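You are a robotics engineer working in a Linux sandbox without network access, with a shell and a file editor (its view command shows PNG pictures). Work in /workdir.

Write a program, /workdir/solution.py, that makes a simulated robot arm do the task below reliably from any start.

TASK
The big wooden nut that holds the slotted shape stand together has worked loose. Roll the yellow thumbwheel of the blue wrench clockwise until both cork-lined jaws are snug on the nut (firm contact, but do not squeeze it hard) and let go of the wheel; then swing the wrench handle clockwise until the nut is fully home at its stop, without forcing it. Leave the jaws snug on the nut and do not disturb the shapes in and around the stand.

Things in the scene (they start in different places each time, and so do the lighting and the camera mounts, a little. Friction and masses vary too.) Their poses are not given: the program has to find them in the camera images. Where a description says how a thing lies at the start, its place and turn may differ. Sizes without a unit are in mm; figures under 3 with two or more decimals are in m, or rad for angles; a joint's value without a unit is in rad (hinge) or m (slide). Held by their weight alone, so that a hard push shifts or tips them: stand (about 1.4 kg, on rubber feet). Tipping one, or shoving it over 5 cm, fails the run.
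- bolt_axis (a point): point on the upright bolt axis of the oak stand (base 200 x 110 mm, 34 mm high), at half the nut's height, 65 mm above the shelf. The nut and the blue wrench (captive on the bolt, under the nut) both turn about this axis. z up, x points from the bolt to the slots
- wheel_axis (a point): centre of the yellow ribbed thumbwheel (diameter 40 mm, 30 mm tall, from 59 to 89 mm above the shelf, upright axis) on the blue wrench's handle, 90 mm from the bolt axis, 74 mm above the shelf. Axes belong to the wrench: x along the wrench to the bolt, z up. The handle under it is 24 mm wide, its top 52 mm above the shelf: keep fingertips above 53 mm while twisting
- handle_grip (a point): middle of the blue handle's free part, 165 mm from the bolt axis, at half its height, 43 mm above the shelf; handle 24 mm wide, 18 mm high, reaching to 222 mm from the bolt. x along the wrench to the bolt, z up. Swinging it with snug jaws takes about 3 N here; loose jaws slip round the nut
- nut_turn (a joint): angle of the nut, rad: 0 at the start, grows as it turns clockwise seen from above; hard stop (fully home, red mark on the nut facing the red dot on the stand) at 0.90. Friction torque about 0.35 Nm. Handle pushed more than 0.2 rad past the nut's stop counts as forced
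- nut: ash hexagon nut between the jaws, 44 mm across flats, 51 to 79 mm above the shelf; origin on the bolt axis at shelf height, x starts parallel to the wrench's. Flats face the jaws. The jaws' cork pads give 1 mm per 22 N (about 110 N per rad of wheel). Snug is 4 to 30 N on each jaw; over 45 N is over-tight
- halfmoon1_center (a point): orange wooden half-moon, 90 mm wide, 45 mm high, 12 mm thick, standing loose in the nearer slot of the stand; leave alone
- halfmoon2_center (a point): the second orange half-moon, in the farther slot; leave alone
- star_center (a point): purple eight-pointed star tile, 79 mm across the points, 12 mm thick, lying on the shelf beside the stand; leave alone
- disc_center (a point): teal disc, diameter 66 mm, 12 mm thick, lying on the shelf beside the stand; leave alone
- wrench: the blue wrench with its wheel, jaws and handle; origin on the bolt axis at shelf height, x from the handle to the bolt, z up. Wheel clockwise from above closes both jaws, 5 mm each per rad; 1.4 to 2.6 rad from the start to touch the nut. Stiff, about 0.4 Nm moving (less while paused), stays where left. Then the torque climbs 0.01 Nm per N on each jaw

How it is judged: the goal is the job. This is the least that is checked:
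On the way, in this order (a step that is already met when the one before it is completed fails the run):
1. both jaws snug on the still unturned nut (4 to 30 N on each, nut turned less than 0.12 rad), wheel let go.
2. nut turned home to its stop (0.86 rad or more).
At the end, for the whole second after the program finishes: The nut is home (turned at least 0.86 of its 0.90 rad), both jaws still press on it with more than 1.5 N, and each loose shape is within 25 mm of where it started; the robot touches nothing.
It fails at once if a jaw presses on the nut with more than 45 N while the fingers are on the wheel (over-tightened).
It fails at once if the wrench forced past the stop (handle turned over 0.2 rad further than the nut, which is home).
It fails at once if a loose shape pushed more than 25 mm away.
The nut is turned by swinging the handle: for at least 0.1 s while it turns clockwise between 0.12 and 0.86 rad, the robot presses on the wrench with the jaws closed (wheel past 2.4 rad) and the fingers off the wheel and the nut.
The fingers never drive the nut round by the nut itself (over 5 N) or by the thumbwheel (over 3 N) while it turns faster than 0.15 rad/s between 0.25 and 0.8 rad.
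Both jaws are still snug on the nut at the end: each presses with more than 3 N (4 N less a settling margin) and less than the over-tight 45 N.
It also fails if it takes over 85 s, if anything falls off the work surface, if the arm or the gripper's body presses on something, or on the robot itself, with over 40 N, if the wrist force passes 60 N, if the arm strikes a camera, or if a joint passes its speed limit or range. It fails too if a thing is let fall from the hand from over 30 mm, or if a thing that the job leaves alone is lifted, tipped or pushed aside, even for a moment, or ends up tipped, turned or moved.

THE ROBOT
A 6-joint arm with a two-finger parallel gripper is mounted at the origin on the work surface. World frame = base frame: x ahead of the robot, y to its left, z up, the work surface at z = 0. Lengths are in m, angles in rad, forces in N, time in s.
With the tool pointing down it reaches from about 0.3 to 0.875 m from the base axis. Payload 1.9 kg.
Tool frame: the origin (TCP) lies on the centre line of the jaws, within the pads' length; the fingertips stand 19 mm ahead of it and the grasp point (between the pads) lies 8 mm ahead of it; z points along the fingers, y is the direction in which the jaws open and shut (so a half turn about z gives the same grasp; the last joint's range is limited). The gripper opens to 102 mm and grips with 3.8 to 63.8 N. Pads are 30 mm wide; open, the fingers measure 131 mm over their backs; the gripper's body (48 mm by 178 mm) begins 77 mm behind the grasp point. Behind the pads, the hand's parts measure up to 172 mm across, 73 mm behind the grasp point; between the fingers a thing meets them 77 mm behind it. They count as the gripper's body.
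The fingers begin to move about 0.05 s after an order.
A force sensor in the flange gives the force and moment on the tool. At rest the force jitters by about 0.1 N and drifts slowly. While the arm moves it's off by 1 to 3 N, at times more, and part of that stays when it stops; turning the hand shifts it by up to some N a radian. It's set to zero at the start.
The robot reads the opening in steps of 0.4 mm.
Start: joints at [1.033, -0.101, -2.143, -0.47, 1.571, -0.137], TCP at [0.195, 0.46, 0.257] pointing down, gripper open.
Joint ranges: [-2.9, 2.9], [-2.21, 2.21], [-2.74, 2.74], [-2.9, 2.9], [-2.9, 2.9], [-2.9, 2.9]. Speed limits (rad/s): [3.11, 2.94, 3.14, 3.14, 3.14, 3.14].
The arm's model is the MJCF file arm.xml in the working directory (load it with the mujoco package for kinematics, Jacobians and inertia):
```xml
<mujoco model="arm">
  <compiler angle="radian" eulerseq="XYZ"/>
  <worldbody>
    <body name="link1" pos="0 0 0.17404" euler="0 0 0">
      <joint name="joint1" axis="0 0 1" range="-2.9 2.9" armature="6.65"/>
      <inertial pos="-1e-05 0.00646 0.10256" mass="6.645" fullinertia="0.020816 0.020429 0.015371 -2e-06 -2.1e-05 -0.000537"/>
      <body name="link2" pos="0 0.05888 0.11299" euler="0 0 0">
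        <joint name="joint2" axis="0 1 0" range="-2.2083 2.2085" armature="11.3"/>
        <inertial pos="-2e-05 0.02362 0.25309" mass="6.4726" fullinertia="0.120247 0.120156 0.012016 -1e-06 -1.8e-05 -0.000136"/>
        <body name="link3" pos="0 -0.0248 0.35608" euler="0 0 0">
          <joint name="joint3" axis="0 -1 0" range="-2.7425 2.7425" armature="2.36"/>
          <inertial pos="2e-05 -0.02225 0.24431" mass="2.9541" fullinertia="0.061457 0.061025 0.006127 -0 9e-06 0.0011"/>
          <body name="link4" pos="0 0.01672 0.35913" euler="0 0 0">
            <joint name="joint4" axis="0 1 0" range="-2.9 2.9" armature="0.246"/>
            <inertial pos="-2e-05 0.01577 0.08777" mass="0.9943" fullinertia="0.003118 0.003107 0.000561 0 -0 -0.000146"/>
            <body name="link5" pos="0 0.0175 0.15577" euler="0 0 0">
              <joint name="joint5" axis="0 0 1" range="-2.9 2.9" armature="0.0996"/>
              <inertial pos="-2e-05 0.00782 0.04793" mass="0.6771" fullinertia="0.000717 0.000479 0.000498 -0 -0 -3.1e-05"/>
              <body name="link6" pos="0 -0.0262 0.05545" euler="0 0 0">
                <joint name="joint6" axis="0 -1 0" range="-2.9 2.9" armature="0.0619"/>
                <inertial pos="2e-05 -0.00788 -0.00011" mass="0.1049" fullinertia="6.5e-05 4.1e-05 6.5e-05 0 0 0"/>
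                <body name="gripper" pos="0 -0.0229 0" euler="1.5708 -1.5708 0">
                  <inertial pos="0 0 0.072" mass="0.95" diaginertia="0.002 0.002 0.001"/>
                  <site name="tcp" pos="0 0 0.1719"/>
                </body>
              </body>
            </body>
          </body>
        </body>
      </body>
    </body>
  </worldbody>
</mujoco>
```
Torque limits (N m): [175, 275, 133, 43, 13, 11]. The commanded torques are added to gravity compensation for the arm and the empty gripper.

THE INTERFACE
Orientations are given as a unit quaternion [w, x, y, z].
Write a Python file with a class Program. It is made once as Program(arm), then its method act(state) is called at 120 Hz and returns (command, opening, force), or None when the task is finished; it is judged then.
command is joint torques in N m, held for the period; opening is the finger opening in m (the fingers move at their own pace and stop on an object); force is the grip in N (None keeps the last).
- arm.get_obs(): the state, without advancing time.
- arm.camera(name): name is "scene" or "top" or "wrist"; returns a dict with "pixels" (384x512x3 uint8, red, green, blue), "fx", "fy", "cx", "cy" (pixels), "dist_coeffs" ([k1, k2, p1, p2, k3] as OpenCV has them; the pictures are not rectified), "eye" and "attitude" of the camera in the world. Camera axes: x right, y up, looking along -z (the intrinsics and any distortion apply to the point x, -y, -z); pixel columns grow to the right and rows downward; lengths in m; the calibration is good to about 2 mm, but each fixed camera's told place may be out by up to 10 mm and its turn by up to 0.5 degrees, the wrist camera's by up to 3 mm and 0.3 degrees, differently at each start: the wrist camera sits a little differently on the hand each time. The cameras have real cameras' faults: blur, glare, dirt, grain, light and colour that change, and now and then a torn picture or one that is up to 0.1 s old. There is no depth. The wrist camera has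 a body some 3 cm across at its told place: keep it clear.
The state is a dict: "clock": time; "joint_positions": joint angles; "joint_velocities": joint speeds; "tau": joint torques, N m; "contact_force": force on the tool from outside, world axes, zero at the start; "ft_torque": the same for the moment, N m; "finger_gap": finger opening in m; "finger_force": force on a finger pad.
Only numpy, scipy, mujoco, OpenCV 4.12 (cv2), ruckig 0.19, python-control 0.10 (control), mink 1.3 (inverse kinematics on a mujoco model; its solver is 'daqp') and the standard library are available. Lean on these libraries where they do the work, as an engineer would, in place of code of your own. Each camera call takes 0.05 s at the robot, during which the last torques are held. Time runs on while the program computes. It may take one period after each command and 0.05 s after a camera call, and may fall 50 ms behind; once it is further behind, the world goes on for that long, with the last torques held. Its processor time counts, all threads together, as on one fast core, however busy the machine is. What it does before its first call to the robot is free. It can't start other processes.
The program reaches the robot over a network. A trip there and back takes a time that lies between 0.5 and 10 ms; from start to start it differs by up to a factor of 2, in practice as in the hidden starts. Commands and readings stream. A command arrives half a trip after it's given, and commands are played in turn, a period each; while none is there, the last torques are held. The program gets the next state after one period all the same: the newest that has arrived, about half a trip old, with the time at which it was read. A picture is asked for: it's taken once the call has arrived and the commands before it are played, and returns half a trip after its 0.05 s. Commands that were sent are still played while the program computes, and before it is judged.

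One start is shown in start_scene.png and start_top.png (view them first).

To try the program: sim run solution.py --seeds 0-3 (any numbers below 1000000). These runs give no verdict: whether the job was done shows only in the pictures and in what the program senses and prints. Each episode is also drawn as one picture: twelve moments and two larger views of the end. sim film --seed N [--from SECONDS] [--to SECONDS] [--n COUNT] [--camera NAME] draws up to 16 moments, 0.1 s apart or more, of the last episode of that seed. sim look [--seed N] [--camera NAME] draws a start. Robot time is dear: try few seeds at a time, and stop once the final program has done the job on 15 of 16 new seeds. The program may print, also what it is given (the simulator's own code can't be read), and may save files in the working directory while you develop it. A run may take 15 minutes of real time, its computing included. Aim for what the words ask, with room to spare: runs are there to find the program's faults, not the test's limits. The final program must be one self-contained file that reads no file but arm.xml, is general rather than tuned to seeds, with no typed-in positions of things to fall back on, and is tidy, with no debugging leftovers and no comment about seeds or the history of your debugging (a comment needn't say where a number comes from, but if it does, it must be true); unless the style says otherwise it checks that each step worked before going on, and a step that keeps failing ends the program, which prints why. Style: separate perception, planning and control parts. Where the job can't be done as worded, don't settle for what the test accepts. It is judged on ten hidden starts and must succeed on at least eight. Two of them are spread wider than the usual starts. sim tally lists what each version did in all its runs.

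```bash
cd /workdir; ls -la; cat arm.xml | head -5; sim --help; nproc
```

View /workdir/start_scene.png

View /workdir/start_top.png

```text
total 392
drwxr-xr-x  3 agent agent   4096 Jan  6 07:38 .
drwxr-xr-x 23 root  root    4096 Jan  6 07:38 ..
-rw-r--r--  1 agent agent   2091 Jan  1  1970 arm.xml
drwxr-xr-x  2 agent agent   4096 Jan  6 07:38 pics
-rw-r--r--  1 agent agent 197231 Jan  1  1970 start_scene.png
-rw-r--r--  1 agent agent 180625 Jan  1  1970 start_top.png
<mujoco model="arm">
  <compiler angle="radian" eulerseq="XYZ"/>
  <worldbody>
    <body name="link1" pos="0 0 0.17404" euler="0 0 0">
      <joint name="joint1" axis="0 0 1" range="-2.9 2.9" armature="6.65"/>
usage: sim [-h] {run,look,film,tally} ...

positional arguments:
  {run,look,film,tally}

options:
  -h, --help            show this help message and exit
4
```

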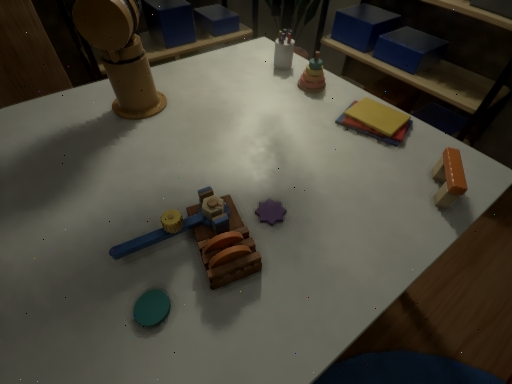

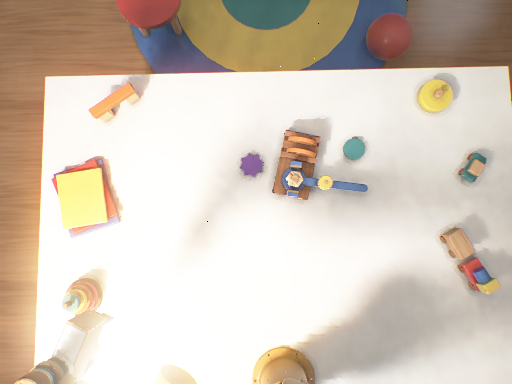

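```bash
cd /workdir; ls pics; for c in run look film tally; do sim $c --help; done; python -c "import cv2,mujoco,sys;print(cv2.__version__,mujoco.__version__,sys.version)"; python -c "import matplotlib"; for s in 1 2 3; do sim look --seed $s --camera top; done; sim look --seed 1 --camera wrist; ls pics
```

```text
usage: sim run [-h] [--seeds SEEDS] [--film] program

positional arguments:
  program

options:
  -h, --help     show this help message and exit
  --seeds SEEDS
  --film
usage: sim look [-h] [--seed SEED] [--camera CAMERA]

options:
  -h, --help       show this help message and exit
  --seed SEED
  --camera CAMERA
usage: sim film [-h] [--seed SEED] [--from START] [--to STOP] [--n N]
                [--camera CAMERA]

options:
  -h, --help       show this help message and exit
  --seed SEED
  --from START
  --to STOP
  --n N
  --camera CAMERA
usage: sim tally [-h] [program]

positional arguments:
  program

options:
  -h, --help  show this help message and exit
4.12.0 3.10.0 3.13.15 (main, Aug  5 2026, 12:25:43) [GCC 15.3.0]
picture: /workdir/pics/look_1.png
picture: /workdir/pics/look_2.png
picture: /workdir/pics/look_3.png
picture: /workdir/pics/look_4.png
look_1.png
look_2.png
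look_3.png
look_4.png
```

View /workdir/pics/look_1.png

View /workdir/pics/look_2.png

View /workdir/pics/look_3.png

View /workdir/pics/look_4.png

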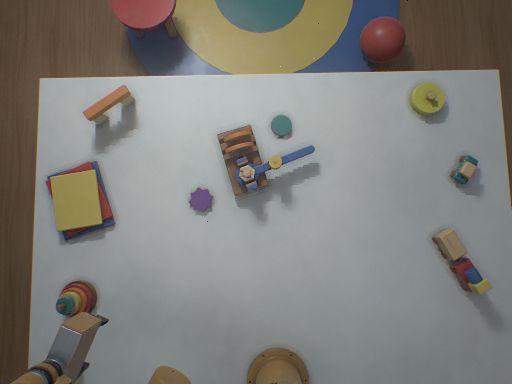

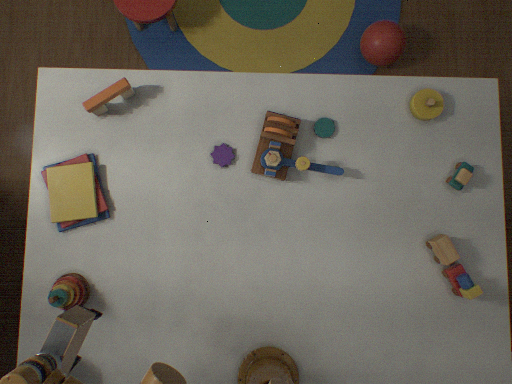

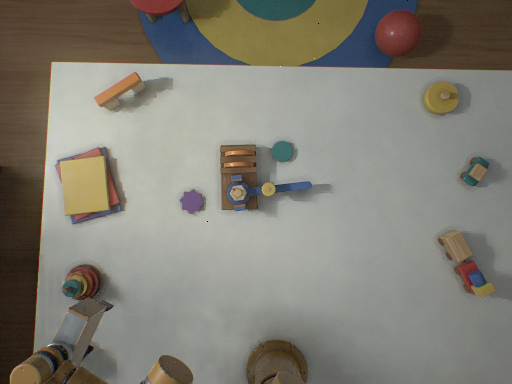

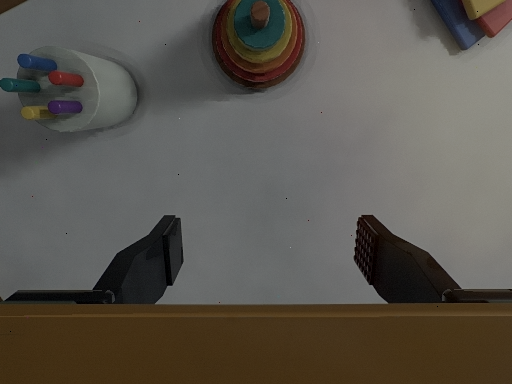

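```bash
cd /workdir; mkdir -p dev; cat > dev/probe.py <<'EOF'
import numpy as np, mujoco, pickle, time
from scipy.spatial.transform import Rotation as Rot
DT=1/120
def down(yaw):
    c,s=np.cos(yaw),np.sin(yaw)
    return np.array([[c,s,0],[s,-c,0],[0,0,-1.]])
class Program:
    def __init__(s,arm):
        s.arm=arm; s.m=mujoco.MjModel.from_xml_path('arm.xml'); s.d=mujoco.MjData(s.m)
        s.g=s.run(); s.log=[]; s.pics=[]; s.I=np.zeros(6); s.open=0.102
    def fk(s,q):
        s.d.qpos[:]=q; mujoco.mj_kinematics(s.m,s.d); mujoco.mj_comPos(s.m,s.d)
        J=np.zeros((6,6)); mujoco.mj_jacSite(s.m,s.d,J[:3],J[3:],0)
        return s.d.site_xpos[0].copy(), s.d.site_xmat[0].reshape(3,3).copy(), J
    def ik(s,p,R,q):
        q=q.copy()
        for _ in range(60):
            p0,R0,J=s.fk(q); e=np.r_[p-p0,Rot.from_matrix(R@R0.T).as_rotvec()]
            dq=np.linalg.solve(J,e); q+=dq/max(1,abs(dq).max()/.3)
            if abs(e).max()<1e-6: break
        return q
    def move(s,q1,T):
        q0=s.qd.copy(); t0=s.s['clock']
        while s.s['clock']-t0<T+0.5:
            u=min(1,(s.s['clock']-t0)/T); D=q1-q0
            s.qd=q0+D*(10*u**3-15*u**4+6*u**5); s.vd=D*30*u*u*(1-u)**2/T; s.ad=D*60*u*(1-u)*(1-2*u)/T/T
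            yield
    def snap(s,n):
        c=s.arm.camera(n); c['name']=n; c['q']=np.array(s.s['joint_positions']); c['t']=s.s['clock']; s.pics.append(c)
        for _ in range(20): yield
    def run(s):
        s.qd=np.array(s.s['joint_positions']); s.vd=np.zeros(6); s.ad=np.zeros(6)
        yield
        for n in ['top','scene','wrist']: yield from s.snap(n)
        p,R,J=s.fk(s.qd); print(p,R, s.pics[-1]['eye'], s.pics[-1]['attitude'])
        q=s.ik(np.array([.52,-.03,.22]),R,s.qd); 
        q[5]=0
        yield from s.move(q,2.5); yield from s.snap('wrist')
        p,R,J=s.fk(s.qd); print(p,R,q)
        for q6 in [-1.5,1.5]:
            q=s.ik(np.array([.57,-.03,.17]),R,s.qd); q[5]=q6
            yield from s.move(q,2.5); yield from s.snap('wrist')
        q[5]=0.5
        q0=s.qd.copy()
        yield from s.move(q,3)
        pickle.dump((s.log,s.pics),open('dev/probe_%d.pkl'%time.time(),'wb'))
    def act(s,st):
        s.s=st
        try: next(s.g)
        except StopIteration: return None
        q=np.array(st['joint_positions']); v=np.array(st['joint_velocities'])
        s.d.qpos[:]=q; s.d.qvel[:]=v; mujoco.mj_forward(s.m,s.d)
        M=np.zeros((6,6))
        for i in range(6): mujoco.mj_mulM(s.m,s.d,M[i],np.eye(6)[i])
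        w=18; e=s.qd-q; s.I+=e*DT
        tau=M@(s.ad+w*w*(e+3*s.I)+1.7*w*(s.vd-v))
        s.log.append(dict(st,qd=s.qd.copy(),vd=s.vd.copy(),ad=s.ad.copy(),cmd=tau,M=M))
        return tau,s.open,20
EOF
sim run dev/probe.py --seeds 1; ls dev pics
```

```text
seed 1: ran (15.12 s)
  peaks (forces smoothed over 0.04 s; joint_speed as a share of its limit): {'wrist_N': 0.64, 'joint_speed': 0.72}
  printed:
    [0.19481802 0.45997496 0.25670136] [[ 3.90155729e-01  9.20748354e-01 -9.88251498e-04]
     [ 9.20746933e-01 -3.90156887e-01 -1.63958626e-03]
     [-1.89521947e-03 -2.70235566e-04 -9.99998168e-01]] [0.21637223 0.5334085  0.40859476] [ 0.97131987 -0.13010507  0.02562325 -0.19736727]
    [ 0.5200007  -0.02999963  0.22      ] [[ 9.82310485e-01 -1.87256890e-01 -9.84181568e-04]
     [-1.87258312e-01 -9.82309342e-01 -1.63741116e-03]
     [-6.60154228e-04  1.79274233e-03 -9.99998175e-01]] [-0.18836671  0.02338243 -2.14435901 -0.59628495  1.56899991  0.        ]
seed 1 drawn, picture: /workdir/pics/film_1_1.png
1 run
dev:
probe.py
probe_1799221207.pkl

pics:
film_1_1.png
look_1.png
look_2.png
look_3.png
look_4.png
```

```bash
cd /workdir; cat > dev/show.py <<'EOF'
import pickle,glob,numpy as np,cv2,mujoco
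import matplotlib; matplotlib.use('Agg'); import matplotlib.pyplot as plt
from scipy.spatial.transform import Rotation as Rot
np.set_printoptions(precision=4,suppress=True,linewidth=150)
log,pics=pickle.load(open(sorted(glob.glob('dev/probe_*.pkl'))[-1],'rb'))
m=mujoco.MjModel.from_xml_path('arm.xml'); d=mujoco.MjData(m)
for c in pics:
    print({k:v for k,v in c.items() if k!='pixels'})
    if c['name']=='wrist':
        d.qpos[:]=c['q']; mujoco.mj_kinematics(m,d); R=d.site_xmat[0].reshape(3,3)
        print(R.T@(c['eye']-d.site_xpos[0]), R.T@Rot.from_quat(c['attitude'],scalar_first=True).as_matrix())
ims=[cv2.resize(c['pixels'][...,::-1],None,fx=1.7,fy=1.7,interpolation=cv2.INTER_CUBIC) for c in [pics[1]]+pics[3:]]
cv2.imwrite('dev/a.png',np.vstack([np.hstack(ims[:2]),np.hstack(ims[2:])]))
G=lambda k:np.array([l[k] for l in log])
t=G('clock'); f,a=plt.subplots(6,1,figsize=(14,14))
a[0].plot(t,G('qd')-G('joint_positions')); a[0].legend('123456'); a[1].plot(t,G('cmd')-np.einsum('nij,nj->ni',G('M'),G('ad'))); a[2].plot(t,G('contact_force')); a[3].plot(t,G('ft_torque')); a[4].plot(t,G('joint_velocities'));a[5].plot(t[1:],np.diff(t))
plt.tight_layout();plt.savefig('dev/b.png',dpi=90); print(log[-1])
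EOF
python dev/show.py
```

View /workdir/dev/a.png

View /workdir/dev/b.png

```text
{'fx': 391.672, 'fy': 391.672, 'cx': 253.02800000000002, 'cy': 173.652, 'dist_coeffs': array([0., 0., 0., 0., 0.]), 'eye': array([0.4826, 0.07  , 1.2281]), 'attitude': array([-0.6989, -0.0393,  0.0362,  0.7132]), 'name': 'top', 'q': array([ 1.033 , -0.1009, -2.1434, -0.4698,  1.5708, -0.137 ]), 't': 0.0083}
{'fx': 272.512, 'fy': 271.776, 'cx': 253.12399999999997, 'cy': 185.908, 'dist_coeffs': array([ 0.057, -0.05 ,  0.   ,  0.   ,  0.   ]), 'eye': array([ 0.9161, -0.2004,  0.5343]), 'attitude': array([0.8502, 0.3239, 0.1432, 0.3894]), 'name': 'scene', 'q': array([ 1.033 , -0.1009, -2.1434, -0.4698,  1.5708, -0.137 ]), 't': 0.225}
{'fx': 313.112, 'fy': 312.664, 'cx': 255.58800000000002, 'cy': 188.196, 'dist_coeffs': array([-0.0549,  0.062 ,  0.0002, -0.    , -0.021 ]), 'eye': array([0.2164, 0.5334, 0.4086]), 'attitude': array([ 0.9713, -0.1301,  0.0256, -0.1974]), 'name': 'wrist', 'q': array([ 1.033 , -0.1009, -2.1434, -0.4698,  1.5708, -0.137 ]), 't': 0.4417}
[ 0.0757 -0.0088 -0.152 ] [[ 0.0001  0.9653  0.261 ]
 [ 1.      0.0004 -0.0018]
 [-0.0018  0.261  -0.9653]]
{'fx': 313.112, 'fy': 312.664, 'cx': 255.58800000000002, 'cy': 188.196, 'dist_coeffs': array([-0.0549,  0.062 ,  0.0002, -0.    , -0.021 ]), 'eye': array([ 0.5962, -0.0354,  0.3719]), 'attitude': array([-0.6316,  0.0855, -0.1006,  0.764 ]), 'name': 'wrist', 'q': array([-0.1886,  0.0234, -2.1444, -0.5963,  1.5692,  0.0001]), 't': 3.6667}
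[ 0.0757 -0.0088 -0.152 ] [[ 0.0001  0.9653  0.261 ]
 [ 1.      0.0004 -0.0018]
 [-0.0018  0.261  -0.9653]]
{'fx': 313.112, 'fy': 312.664, 'cx': 255.58800000000002, 'cy': 188.196, 'dist_coeffs': array([-0.0549,  0.062 ,  0.0002, -0.    , -0.021 ]), 'eye': array([0.5797, 0.0459, 0.3219]), 'attitude': array([ 0.984 , -0.1318,  0.0153, -0.1193]), 'name': 'wrist', 'q': array([-0.1718,  0.253 , -2.0522, -0.7337,  1.5688, -1.5014]), 't': 6.8833}
[ 0.0757 -0.0088 -0.152 ] [[ 0.0001  0.9653  0.261 ]
 [ 1.      0.0004 -0.0018]
 [-0.0018  0.261  -0.9653]]
{'fx': 313.112, 'fy': 312.664, 'cx': 255.58800000000002, 'cy': 188.196, 'dist_coeffs': array([-0.0549,  0.062 ,  0.0002, -0.    , -0.021 ]), 'eye': array([ 0.5711, -0.106 ,  0.3222]), 'attitude': array([ 0.0516, -0.0055, -0.1306,  0.9901]), 'name': 'wrist', 'q': array([-0.1718,  0.253 , -2.0522, -0.7336,  1.5688,  1.5029]), 't': 10.1}
[ 0.0757 -0.0088 -0.152 ] [[ 0.0001  0.9653  0.261 ]
 [ 1.      0.0004 -0.0018]
 [-0.0018  0.261  -0.9653]]
{'clock': 13.8083, 'joint_positions': array([-0.1718,  0.2528, -2.0522, -0.7337,  1.5688,  0.4993]), 'joint_velocities': array([ 0.0039,  0.0004, -0.001 ,  0.0018, -0.0005, -0.0019]), 'tau': array([ -1.0114, -28.9954,  17.3606,  -5.0715,  -0.0623,  -0.1523]), 'contact_force': array([-11.4635,   3.3212,   0.2685]), 'ft_torque': array([ 0.0049,  0.0549, -0.1257]), 'finger_force': 0.0, 'finger_gap': 0.10179, 'qd': array([-0.1718,  0.2529, -2.0522, -0.7336,  1.569 ,  0.5   ]), 'vd': array([ 0.,  0.,  0.,  0.,  0., -0.]), 'ad': array([-0., -0., -0., -0., -0.,  0.]), 'cmd': array([-2.021 , -2.4677,  0.5952, -0.6838, -0.0738, -0.1403]), 'M': array([[ 7.7709, -0.1495, -0.057 ,  0.0077,  0.0642, -0.001 ],
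       [-0.1495, 12.9809, -0.7056,  0.2503,  0.0001, -0.    ],
       [-0.057 , -0.7056,  3.3453, -0.2495, -0.0001,  0.    ],
       [ 0.0077,  0.2503, -0.2495,  0.3488,  0.    , -0.    ],
       [ 0.0642,  0.0001, -0.0001,  0.    ,  0.1163,  0.    ],
       [-0.001 , -0.    ,  0.    , -0.    ,  0.    ,  0.0629]])}
```

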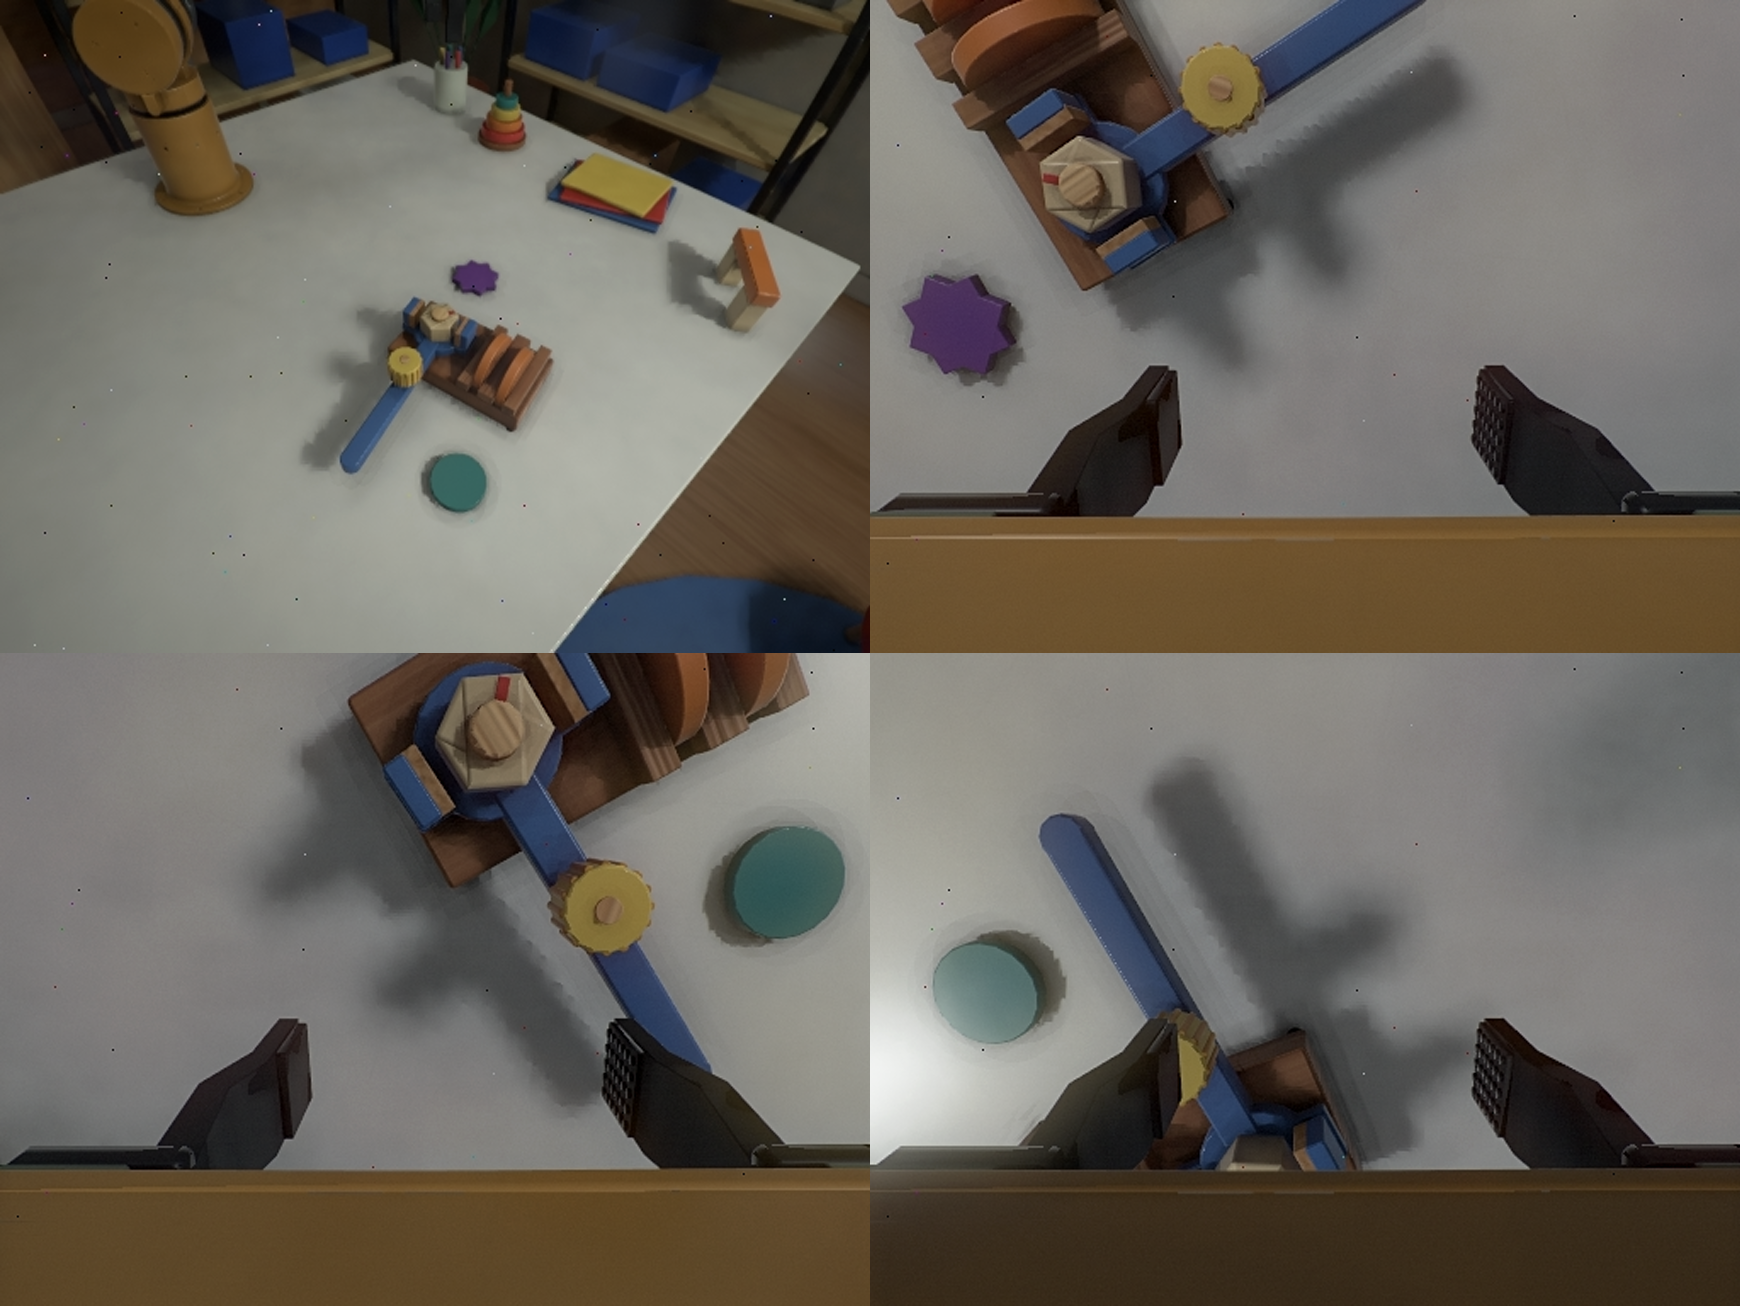

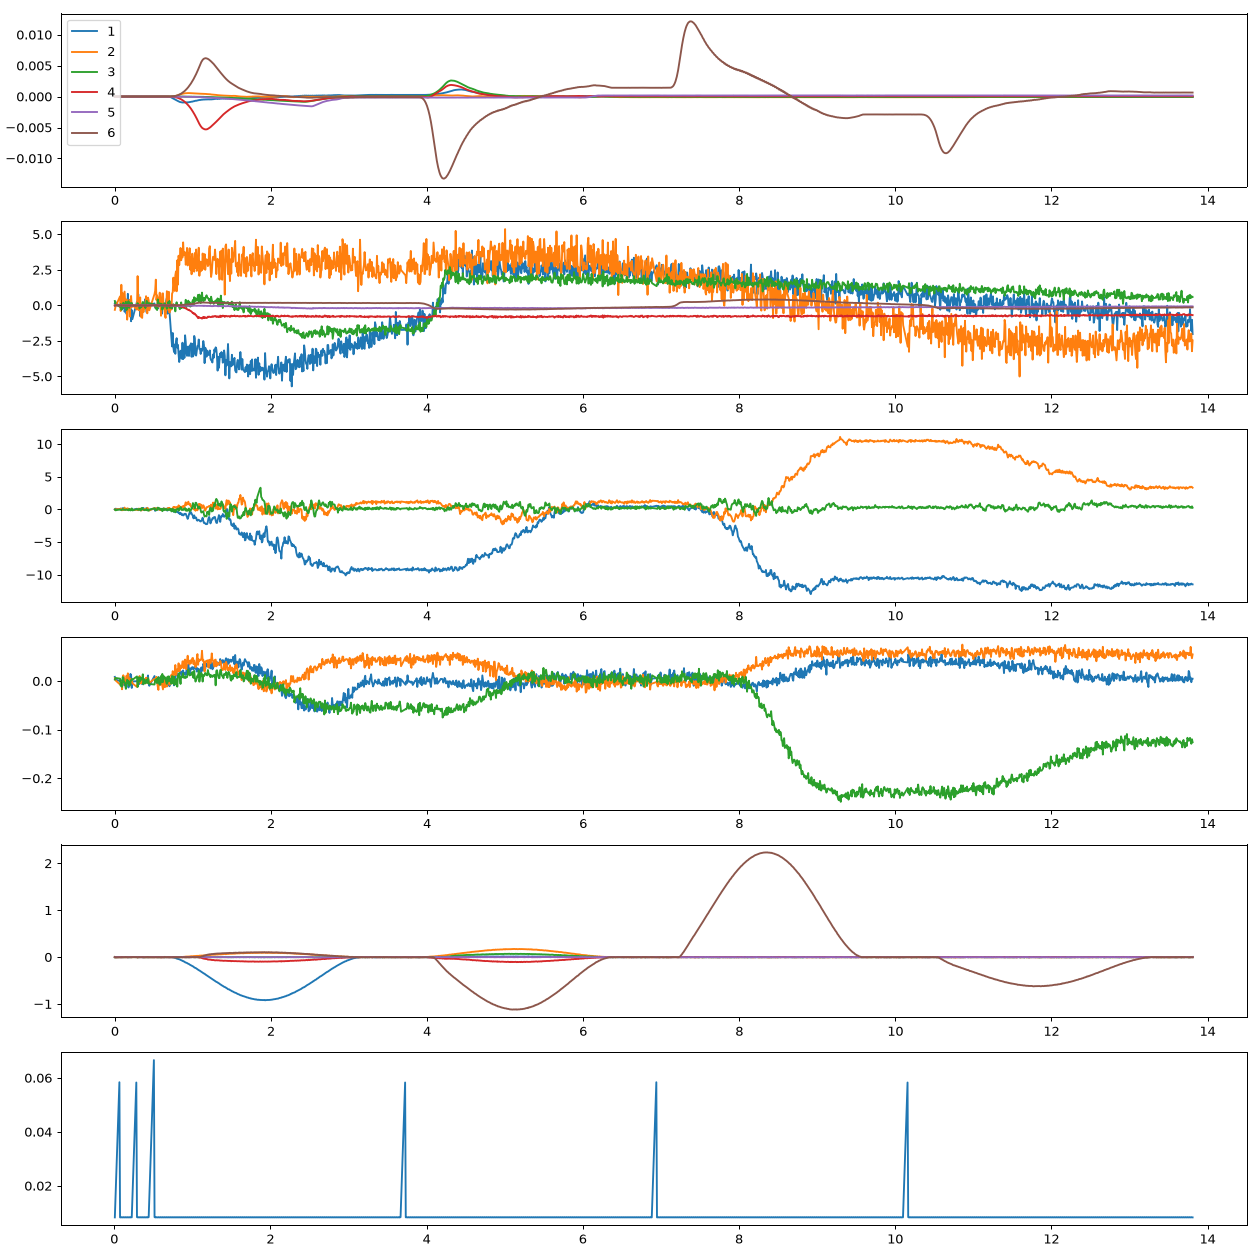

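```bash
cd /workdir; cat > solution.py <<'EOF'
"""Snug an adjustable wrench on a nut with its thumbwheel, then swing the nut home.

Parts: perception (pictures and wrist force -> estimates), planning (estimates -> hand
poses and paths), control (paths -> joint torques) and Program, which sequences them.

A hand pose is [x, y, z, yaw] of the TCP with the fingers pointing down; yaw is the
direction of the tool's x axis, the side the wrist camera is on. Clockwise is negative yaw.
"""
from dataclasses import dataclass

import cv2
import mink
import mujoco
import numpy as np
import ruckig
from scipy.optimize import least_squares
from scipy.spatial.transform import Rotation

cv2.setNumThreads(1)

PERIOD = 1 / 120

# Dimensions of the job, in m and rad.
WHEEL_ARM = 0.090
WHEEL_RADIUS = 0.020
WHEEL_TOP = 0.089
HANDLE_ARM = 0.165
HANDLE_WIDTH = 0.024
HANDLE_TOP = 0.052
NUT_TOP = 0.079
NUT_TRAVEL = 0.90
FINGERTIP = 0.019
TORQUE_PER_JAW_NEWTON = 0.01


class StepFailed(Exception):
    """A step of the job did not work."""


def unit(angle):
    return np.stack([np.cos(angle), np.sin(angle)], axis=-1)


def wrap(angle):
    return (angle + np.pi) % (2 * np.pi) - np.pi


def bearing(vector):
    return np.arctan2(vector[1], vector[0])


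# ------------------------------------------------------------------------------ perception

@dataclass
class Wrench:
    """Where the wrench lies: its wheel's centre and the direction from there to the bolt."""
    wheel: np.ndarray
    heading: float

    @property
    def bolt(self):
        return self.wheel + WHEEL_ARM * unit(self.heading)


class Picture:
    """A calibrated picture whose colours can be read at points of a level plane."""

    def __init__(self, shot):
        self.eye = np.asarray(shot["eye"], float)
        self.axes = Rotation.from_quat(shot["attitude"], scalar_first=True).as_matrix() * [1, -1, -1]
        self.focal = np.array([shot["fx"], shot["fy"]])
        self.centre = np.array([shot["cx"], shot["cy"]])
        self.distortion = shot["dist_coeffs"]
        rgb = cv2.medianBlur(np.ascontiguousarray(shot["pixels"]), 3).astype(np.float32)
        height, width = rgb.shape[:2]
        table = rgb[height // 8:height * 3 // 4:4, width // 8:width * 7 // 8:4].reshape(-1, 3)
        self.rgb = rgb / np.maximum(np.median(table, axis=0), 1)

    def colours(self, xy, z):
        """White-balanced colours at a 2-D array of points at height z; NaN outside the picture."""
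        rays = np.dstack([xy - self.eye[:2], np.full(xy.shape[:2], z - self.eye[2])]) @ self.axes
        x, y = rays[..., 0] / rays[..., 2], rays[..., 1] / rays[..., 2]
        k1, k2, p1, p2, k3 = self.distortion
        r2 = x * x + y * y
        radial = 1 + np.polyval([k3, k2, k1, 0], np.minimum(r2, 1.5))
        u = x * radial + 2 * p1 * x * y + p2 * (r2 + 2 * x * x)
        v = y * radial + 2 * p2 * x * y + p1 * (r2 + 2 * y * y)
        pixels = (np.dstack([u, v]) * self.focal + self.centre).astype(np.float32)
        return cv2.remap(self.rgb, pixels, None, cv2.INTER_LINEAR, borderValue=(np.nan,) * 3)


def yellowness(rgb):
    r, g, b = np.moveaxis(rgb, -1, 0)
    return np.nan_to_num((g - b - 0.7 * np.abs(r - g)) / (r + g + b + 0.15))


def blueness(rgb):
    r, g, b = np.moveaxis(rgb, -1, 0)
    return np.nan_to_num((b - np.maximum(r, g)) / (r + g + b + 0.15))


def grid(xs, ys):
    return np.stack(np.meshgrid(xs, ys, indexing="ij"), axis=-1)


def wheel_match(picture, xy, step):
    """How much each point of a grid looks like a wheel-sized yellow disc with no yellow round it."""
    reach = int(1.7 * WHEEL_RADIUS / step)
    radius = step * np.linalg.norm(grid(*[np.arange(-reach, reach + 1)] * 2), axis=-1) / WHEEL_RADIUS
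    face, surround = (radius > 0.35) & (radius < 0.95), (radius > 1.15) & (radius < 1.6)
    kernel = face / face.sum() - surround / surround.sum()
    yellow = np.clip(yellowness(picture.colours(xy, WHEEL_TOP)), 0, None)
    return cv2.filter2D(yellow, -1, kernel.astype(np.float32))


def find_wrench(picture):
    """Search the arm's whole reach for a yellow wheel on a narrow blue bar; None if there is none."""
    step = 0.003
    xy = grid(np.arange(0.2, 0.9, step), np.arange(-0.6, 0.6, step))
    match = wheel_match(picture, xy, step)
    peaks = np.argwhere((match == cv2.dilate(match, np.ones((11, 11)))) & (match > 0.015))
    peaks = sorted(map(tuple, peaks), key=lambda peak: -match[peak])[:12]
    headings = np.radians(np.arange(0, 360, 2))
    along, across = unit(headings)[:, None], unit(headings + np.pi / 2)[:, None]
    handle = -np.linspace(0.03, 0.12, 16)[:, None] * along
    best_score, best = 0.015, None
    for peak in peaks:
        ray = xy[peak] + handle
        middle, left, right = (
            np.clip(blueness(picture.colours(ray + side * across, HANDLE_TOP)), 0, None)
            for side in (0, HANDLE_WIDTH, -HANDLE_WIDTH))
        bar = middle - np.maximum(left, right)
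        score = 0.5 * (np.percentile(bar, 20, axis=1) + bar.mean(axis=1))
        if min(score.max(), match[peak]) > best_score:
            best_score = min(score.max(), match[peak])
            best = Wrench(xy[peak], headings[score.argmax()])
    return best


def falling_edges(profiles, positions):
    """Position and steepness of the steepest fall along each row."""
    fall = -np.gradient(cv2.GaussianBlur(profiles, (0, 0), sigmaX=2.5, sigmaY=0.01), axis=1)
    return positions[fall.argmax(axis=1)], fall.max(axis=1)


def measure_wheel(picture, guess):
    """Centre of the wheel's rim, seen from above; None if no round rim is found near the guess."""
    step = 0.001
    offsets = np.arange(-0.065, 0.065, step)
    xy = guess + grid(offsets, offsets)
    match = wheel_match(picture, xy, step)
    if match.max() < 0.02:
        return None
    centre = xy[np.unravel_index(match.argmax(), match.shape)]
    spokes = unit(np.linspace(0, 2 * np.pi, 120, endpoint=False))
    radii = np.arange(0.014, 0.027, 0.0002)
    colours = picture.colours(centre + spokes[:, None] * radii[:, None], WHEEL_TOP)
    edge, _ = falling_edges(np.clip(yellowness(colours), 0, None), radii)
    rim = centre + spokes * edge[:, None]
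    fit = least_squares(lambda c: np.linalg.norm(rim - c[:2], axis=1) - c[2],
                        [*centre, WHEEL_RADIUS], loss="soft_l1", f_scale=0.0007, x_scale=0.001)
    if np.mean(np.abs(fit.fun) < 0.0015) < 0.75 or abs(fit.x[2] - WHEEL_RADIUS) > 0.002:
        return None
    return fit.x[:2]


def measure_heading(picture, wheel, guess):
    """Heading of the handle's centre line and a weight for it; None if too little of it shows."""
    along, across = unit(guess), unit(guess + np.pi / 2)
    stations = np.r_[np.arange(-0.116, -0.028, 0.002), np.arange(0.029, 0.050, 0.002)]
    offsets = np.arange(-0.03, 0.03, 0.0002)
    xy = wheel + stations[:, None, None] * along + offsets[:, None] * across
    colours = picture.colours(xy, HANDLE_TOP)
    blue = np.clip(blueness(colours), 0, None)
    left, _ = falling_edges(blue, offsets)
    right, _ = falling_edges(blue[:, ::-1].copy(), offsets[::-1])
    good = (np.abs(left - right - HANDLE_WIDTH) < 0.003) & np.isfinite(colours).all(axis=(1, 2))
    if good.sum() < 15:
        return None
    stations, middle = stations[good], 0.5 * (left + right)[good]
    fit = least_squares(lambda line: np.polyval(line, stations) - middle, [0, 0],
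                        loss="soft_l1", f_scale=0.0003, x_scale=[0.01, 0.001])
    if np.median(np.abs(fit.fun)) > 0.0006:
        return None
    return guess + np.arctan(fit.x[0]), good.sum() * stations.var()


def fuse_wheel_views(yaws, wheels):
    """Split wheel sightings from several hand yaws into the true centre and the camera's bias.

    The mounting error turns with the hand and the wheel does not. Returns the centre, the
    bias along and across the hand's yaw, and the largest misfit.
    """
    rows = np.vstack([np.c_[np.eye(2), unit(yaw), unit(yaw + np.pi / 2)] for yaw in yaws])
    solution = np.linalg.lstsq(rows, np.ravel(wheels), rcond=None)[0]
    return solution[:2], solution[2:], np.abs(rows @ solution - np.ravel(wheels)).max()


# -------------------------------------------------------------------------------- planning

LOOK_HEIGHT = 0.140
TRAVEL_HEIGHT = 0.21
WHEEL_GRIP_HEIGHT = 0.062 + FINGERTIP
HANDLE_GRIP_HEIGHT = 0.033 + FINGERTIP
FAST = np.array([0.35, 0.35, 0.2, 1.5])
CAREFUL = np.array([0.06, 0.06, 0.06, 0.6])


def plan_path(start, goal, speed, ramp=0.35):
    """Jerk-limited straight path from rest to rest, as a ruckig trajectory."""
    speed = np.atleast_1d(speed)
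    request = ruckig.InputParameter(len(speed))
    request.current_position = np.atleast_1d(start)
    request.target_position = np.atleast_1d(goal)
    request.max_velocity = speed
    request.max_acceleration = speed / ramp
    request.max_jerk = 2.5 * speed / ramp ** 2
    request.synchronization = ruckig.Synchronization.Phase
    trajectory = ruckig.Trajectory(len(speed))
    ruckig.Ruckig(len(speed)).calculate(request, trajectory)
    return trajectory


def look_pose(point, yaw, camera_offset):
    """Hand pose that puts the wrist camera straight above a point."""
    offset = camera_offset[0] * unit(yaw) + camera_offset[1] * unit(yaw + np.pi / 2)
    return np.r_[point - offset, LOOK_HEIGHT, yaw]


def handle_yaw(wrench):
    """Hand yaw along the handle that keeps the last joint nearest mid-range through the swing."""
    middle = bearing(wrench.bolt) + NUT_TRAVEL / 2
    return middle + wrap(2 * (wrench.heading - middle)) / 2


def handle_pose(wrench, turn, height):
    """Hand pose astride the handle once that has swung clockwise by `turn`."""
    point = wrench.bolt - HANDLE_ARM * unit(wrench.heading - turn)
    return np.r_[point, height, handle_yaw(wrench) - turn]


# --------------------------------------------------------------------------------- control

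class Servo:
    """Tracks hand poses by inverse kinematics and inertia-shaped joint PID."""

    BANDWIDTH = np.array([18.0, 18.0, 20.0, 24.0, 26.0, 26.0])
    DAMPING = 0.8
    INTEGRAL_RATE = 4.0
    INTEGRAL_LIMIT = np.array([12.0, 12.0, 10.0, 5.0, 3.0, 1.5])
    FRICTION = np.array([2.0, 2.0, 1.4, 0.55, 0.11, 0.13])
    TORQUE_LIMIT = np.array([175, 275, 133, 43, 13, 11])

    def __init__(self, joints):
        self.model = mujoco.MjModel.from_xml_path("arm.xml")
        self.model.opt.gravity[:] = 0
        self.data = mujoco.MjData(self.model)
        self.reference = mink.Configuration(self.model, np.array(joints, float))
        self.task = mink.FrameTask("tcp", "site", position_cost=1.0, orientation_cost=0.3)
        self.limits = [mink.ConfigurationLimit(self.model)]
        self.integral = np.zeros(6)
        self.goal = self.pose(joints)
        self.target = self.reference.q
        self.velocity = np.zeros(6)
        self.acceleration = np.zeros(6)
        self.coasting = False

    def pose(self, joints):
        """Hand pose at these joint angles, with yaw unwrapped to follow the last joint."""
        self.data.qpos[:] = joints
        mujoco.mj_kinematics(self.model, self.data)
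        rough = joints[0] - joints[5]
        yaw = rough + wrap(bearing(self.data.site_xmat[0][::3]) - rough)
        return np.r_[self.data.site_xpos[0], yaw]

    def aim(self, pose, rate=np.zeros(4), rate_change=np.zeros(4)):
        """Set this period's hand pose and its first two time derivatives."""
        down = mink.SO3.from_z_radians(pose[3]) @ mink.SO3.from_x_radians(np.pi)
        self.task.set_target(mink.SE3.from_rotation_and_translation(down, pose[:3]))
        for _ in range(2):
            step = mink.solve_ik(self.reference, [self.task], 1.0, "daqp", 1e-8, limits=self.limits)
            self.reference.integrate_inplace(step, 1.0)
        jacobian = np.zeros((6, 6))
        mujoco.mj_jacSite(self.model, self.reference.data, jacobian[:3], jacobian[3:], 0)
        inverse = np.linalg.inv(jacobian)[:, [0, 1, 2, 5]]
        self.goal, self.target = np.array(pose), self.reference.q
        self.velocity, self.acceleration = inverse @ rate, inverse @ rate_change

    def torques(self, state):
        if self.coasting:
            return np.zeros(6)
        error = self.target - state["joint_positions"]
        slip = self.velocity - state["joint_velocities"]
        self.data.qpos[:], self.data.qvel[:] = state["joint_positions"], self.velocity
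        mujoco.mj_forward(self.model, self.data)
        spring = self._times_inertia(self.BANDWIDTH * error) * self.BANDWIDTH
        damper = self._times_inertia(2 * self.DAMPING * self.BANDWIDTH * slip)
        self.integral = np.clip(self.integral + self.INTEGRAL_RATE * PERIOD * spring,
                                -self.INTEGRAL_LIMIT, self.INTEGRAL_LIMIT)
        feedforward = (self._times_inertia(self.acceleration) + self.data.qfrc_bias
                       + self.FRICTION * np.tanh(self.velocity / 0.004))
        return np.clip(feedforward + spring + damper + self.integral,
                       -self.TORQUE_LIMIT, self.TORQUE_LIMIT)

    def _times_inertia(self, vector):
        product = np.zeros(6)
        mujoco.mj_mulM(self.model, self.data, product, vector)
        return product


# ------------------------------------------------------------------------------ sequencing

class Program:
    """Runs the job as a generator that yields once per control period."""

    def __init__(self, arm):
        self.arm = arm
        self.state = arm.get_obs()
        self.servo = Servo(self.state["joint_positions"])
        self.opening, self.grip = 0.102, 20.0
        self.steps = self.job()

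    def act(self, state):
        self.state = state
        try:
            next(self.steps)
        except StopIteration:
            return None
        return self.servo.torques(state), self.opening, self.grip

    @property
    def now(self):
        return self.state["clock"]

    @property
    def hand(self):
        return self.servo.pose(self.state["joint_positions"])

    def wait(self, seconds):
        end = self.now + seconds
        while self.now < end:
            yield

    def move(self, goal, speed, until=None):
        path, start = plan_path(self.servo.goal, goal, speed), self.now
        while self.now - start < path.duration:
            self.servo.aim(*map(np.array, path.at_time(self.now - start)))
            yield
            if until and until():
                self.servo.aim(self.servo.goal)
                return True
        self.servo.aim(goal)
        return False

    def swing(self, wrench, first, last, speed, until=None):
        path, start = plan_path(first, last, speed), self.now
        while self.now - start < path.duration:
            (turn,), (rate,), (change,) = path.at_time(self.now - start)
            tangent = np.r_[HANDLE_ARM * unit(wrench.heading - turn + np.pi / 2), 0, -1]
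            self.servo.aim(handle_pose(wrench, turn, self.servo.goal[2]), rate * tangent, change * tangent)
            yield
            if until and until():
                break
        self.servo.aim(self.servo.goal)

    def picture(self, camera):
        yield from self.wait(0.3)
        self.servo.coasting = True
        yield
        shot = self.arm.camera(camera)
        self.servo.coasting = False
        return Picture(shot)

    def job(self):
        picture = yield from self.picture("top")
        wrench = find_wrench(picture)
        print(wrench)
        picture = yield from self.picture("wrist")
        hand = self.hand
        off = np.array([unit(hand[3]), unit(hand[3] + np.pi / 2)]) @ (picture.eye[:2] - hand[:2])
        az = bearing(wrench.wheel)
        pose = look_pose(wrench.wheel, az + 1.5, off)
        yield from self.move(np.r_[pose[:2], TRAVEL_HEIGHT, pose[3]], FAST)
        yaws, wheels, heads = [], [], []
        for yaw in az + np.array([1.5, 0, -1.5]):
            yield from self.move(look_pose(wrench.wheel, yaw, off), FAST)
            picture = yield from self.picture("wrist")
            wheel = measure_wheel(picture, wrench.wheel)
            head = measure_heading(picture, wheel, wrench.heading)
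            print(wheel, head)
            yaws.append(yaw); wheels.append(wheel)
            if head: heads.append(head); wrench.heading = head[0]
            wrench.wheel = wheel
        wheel, bias, misfit = fuse_wheel_views(yaws, wheels)
        wrench = Wrench(wheel, np.average([h[0] for h in heads], weights=[h[1] for h in heads]))
        print(wrench, bias, misfit)
        off = off - bias
        nut_yaw = az + 0.45
        yield from self.move(look_pose(wrench.bolt, nut_yaw, off), FAST)
        yield from self.picture("wrist")
        self.opening = 0.062
        y0 = az + 1.5
        yield from self.move(np.r_[wheel, LOOK_HEIGHT, y0], FAST)
        rec = []
        def record():
            rec.append((self.hand[3], self.state["ft_torque"][2]))
        print("dry", self.now)
        yield from self.move(np.r_[wheel, LOOK_HEIGHT, y0 - 3.0], [.1, .1, .1, 0.7], record)
        rec = np.array(rec)
        base = np.polyfit(rec[:, 0], rec[:, 1], 5)
        yield from self.move(np.r_[wheel, LOOK_HEIGHT, y0], FAST)
        yield from self.move(np.r_[wheel, WHEEL_GRIP_HEIGHT, y0], CAREFUL)
        self.opening, self.grip = 0.0, 45.0
        yield from self.wait(1.0)
        print("twist", self.now, self.state["finger_gap"])
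        tq = []
        def snug():
            yaw = self.hand[3]
            tq.append((y0 - yaw, self.state["ft_torque"][2] - np.polyval(base, yaw)))
            a = np.array(tq)
            if a[-1, 0] < 1.0: return False
            ref = np.median(a[(a[:, 0] > a[-1, 0] - 0.7) & (a[:, 0] < a[-1, 0] - 0.2), 1])
            return a[-8:, 1].mean() - ref > 0.15
        yield from self.move(np.r_[wheel, WHEEL_GRIP_HEIGHT, y0 - 3.0], [.1, .1, .1, 0.3], snug)
        print("snug", self.now, tq[-1])
        yield from self.wait(0.5)
        self.opening = 0.062
        yield from self.wait(0.7)
        yield from self.move(np.r_[wheel, LOOK_HEIGHT, self.servo.goal[3]], CAREFUL)
        self.opening = 0.102
        yield from self.move(look_pose(wrench.bolt, nut_yaw, off), FAST)
        yield from self.picture("wrist")
        self.opening = 0.05
        yield from self.move(handle_pose(wrench, 0, LOOK_HEIGHT), FAST)
        yield from self.move(handle_pose(wrench, 0, HANDLE_GRIP_HEIGHT), CAREFUL)
        self.opening, self.grip = 0.0, 8.0
        yield from self.wait(0.8)
        print("handle", self.now, self.state["finger_gap"])
        self.opening, self.grip = 0.027, 30.0
        yield from self.wait(0.4)
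        yield from self.swing(wrench, 0, 1.06, 0.15)
        print("swung", self.now)
        yield from self.wait(0.5)
        yield from self.swing(wrench, 1.06, 0.93, 0.1)
        self.opening = 0.05
        yield from self.wait(0.5)
        yield from self.move(handle_pose(wrench, 0.93, LOOK_HEIGHT), CAREFUL)
        self.opening = 0.102
        yield from self.move(look_pose(wrench.bolt, nut_yaw - 0.9, off), FAST)
        yield from self.picture("wrist")
        self.wrench, self.base = wrench, base
EOF
cat > dev/tail.py <<'EOF'

import pickle, time, os
_P = Program
class _Arm:
    def __init__(s, arm, pics): s.arm, s.pics = arm, pics
    def get_obs(s): return s.arm.get_obs()
    def camera(s, n):
        c = s.arm.camera(n); s.pics.append(dict(c, name=n, t=s.p.now, hand=s.p.hand)); return c
class Program(_P):
    def __init__(s, arm):
        s._log, s._pics = [], []
        a = _Arm(arm, s._pics); a.p = s
        super().__init__(a)
    def act(s, st):
        try:
            out = super().act(st)
        except Exception:
            import traceback; print(traceback.format_exc()); out = None
        s._log.append(dict(st, hand=s.hand, goal=s.servo.goal.copy(), cmd=out[0] if out else np.zeros(6), opening=s.opening))
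        if out is None:
            w = getattr(s, 'wrench', None)
            name = 'dev/log_%d.pkl' % (time.time()*10)
            pickle.dump((s._log, s._pics, (w.wheel, w.heading) if w else None), open(name, 'wb')); print(name)
        return out
EOF
cat > dev/go.sh <<'EOF'
cd /workdir; cat solution.py dev/tail.py > dev/logged.py; sim run dev/logged.py --seeds $1
EOF
cat > dev/t1.py <<'EOF'
import sys; sys.path.insert(0,'.')
from solution import *
import pickle,glob,time
log,pics=pickle.load(open(sorted(glob.glob('dev/probe_*.pkl'))[-1],'rb'))
t=time.time(); w=find_wrench(Picture(pics[0])); print(w,time.time()-t)
print(find_wrench(Picture(pics[1])))
for f in ['start_top.png','pics/look_2.png','pics/look_3.png']:
    print(find_wrench(Picture(dict(pics[0],pixels=cv2.imread(f)[...,::-1]))))
for c in pics[3:]:
    t=time.time();p=Picture(c); wh=measure_wheel(p,w.wheel); print(wh, measure_heading(p,w.wheel if wh is None else wh,w.heading),time.time()-t)
s=Servo(log[0]['joint_positions']); print(s.goal); t=time.time()
for i in range(100): s.aim(s.goal+[.001,0,0,.001]); s.torques(log[0])
print((time.time()-t)/100, s.goal, s.pose(s.target))
print(plan_path(0,1.,.1).at_time(1), plan_path(s.goal,s.goal,FAST).duration)
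EOF
python dev/t1.py
```

```text
Wrench(wheel=array([0.638, 0.009]), heading=np.float64(1.9896753472735358)) 0.03257894515991211
Wrench(wheel=array([ 0.653, -0.009]), heading=np.float64(1.9547687622336491))
Wrench(wheel=array([ 0.575, -0.135]), heading=np.float64(1.3962634015954636))
Wrench(wheel=array([ 0.635, -0.072]), heading=np.float64(1.3962634015954636))
Wrench(wheel=array([0.56, 0.03]), heading=np.float64(1.710422666954443))
[ 0.64598304 -0.00353451] (np.float64(1.9341436470533686), np.float64(0.027359999999999947)) 0.010505914688110352
[ 0.64549552 -0.0051027 ] (np.float64(1.934264953353183), np.float64(0.07144121874999992)) 0.00856471061706543
None (np.float64(1.9322470861366372), np.float64(0.06377867857142856)) 0.007811069488525391
[0.19481802 0.45997496 0.25670136 1.16999485]
0.00018395423889160155 [0.29481802 0.45997496 0.25670136 1.26999485] [0.29481802 0.45997496 0.25670136 1.26999485]
([0.0755], [0.1], [0.0]) 0.0
```

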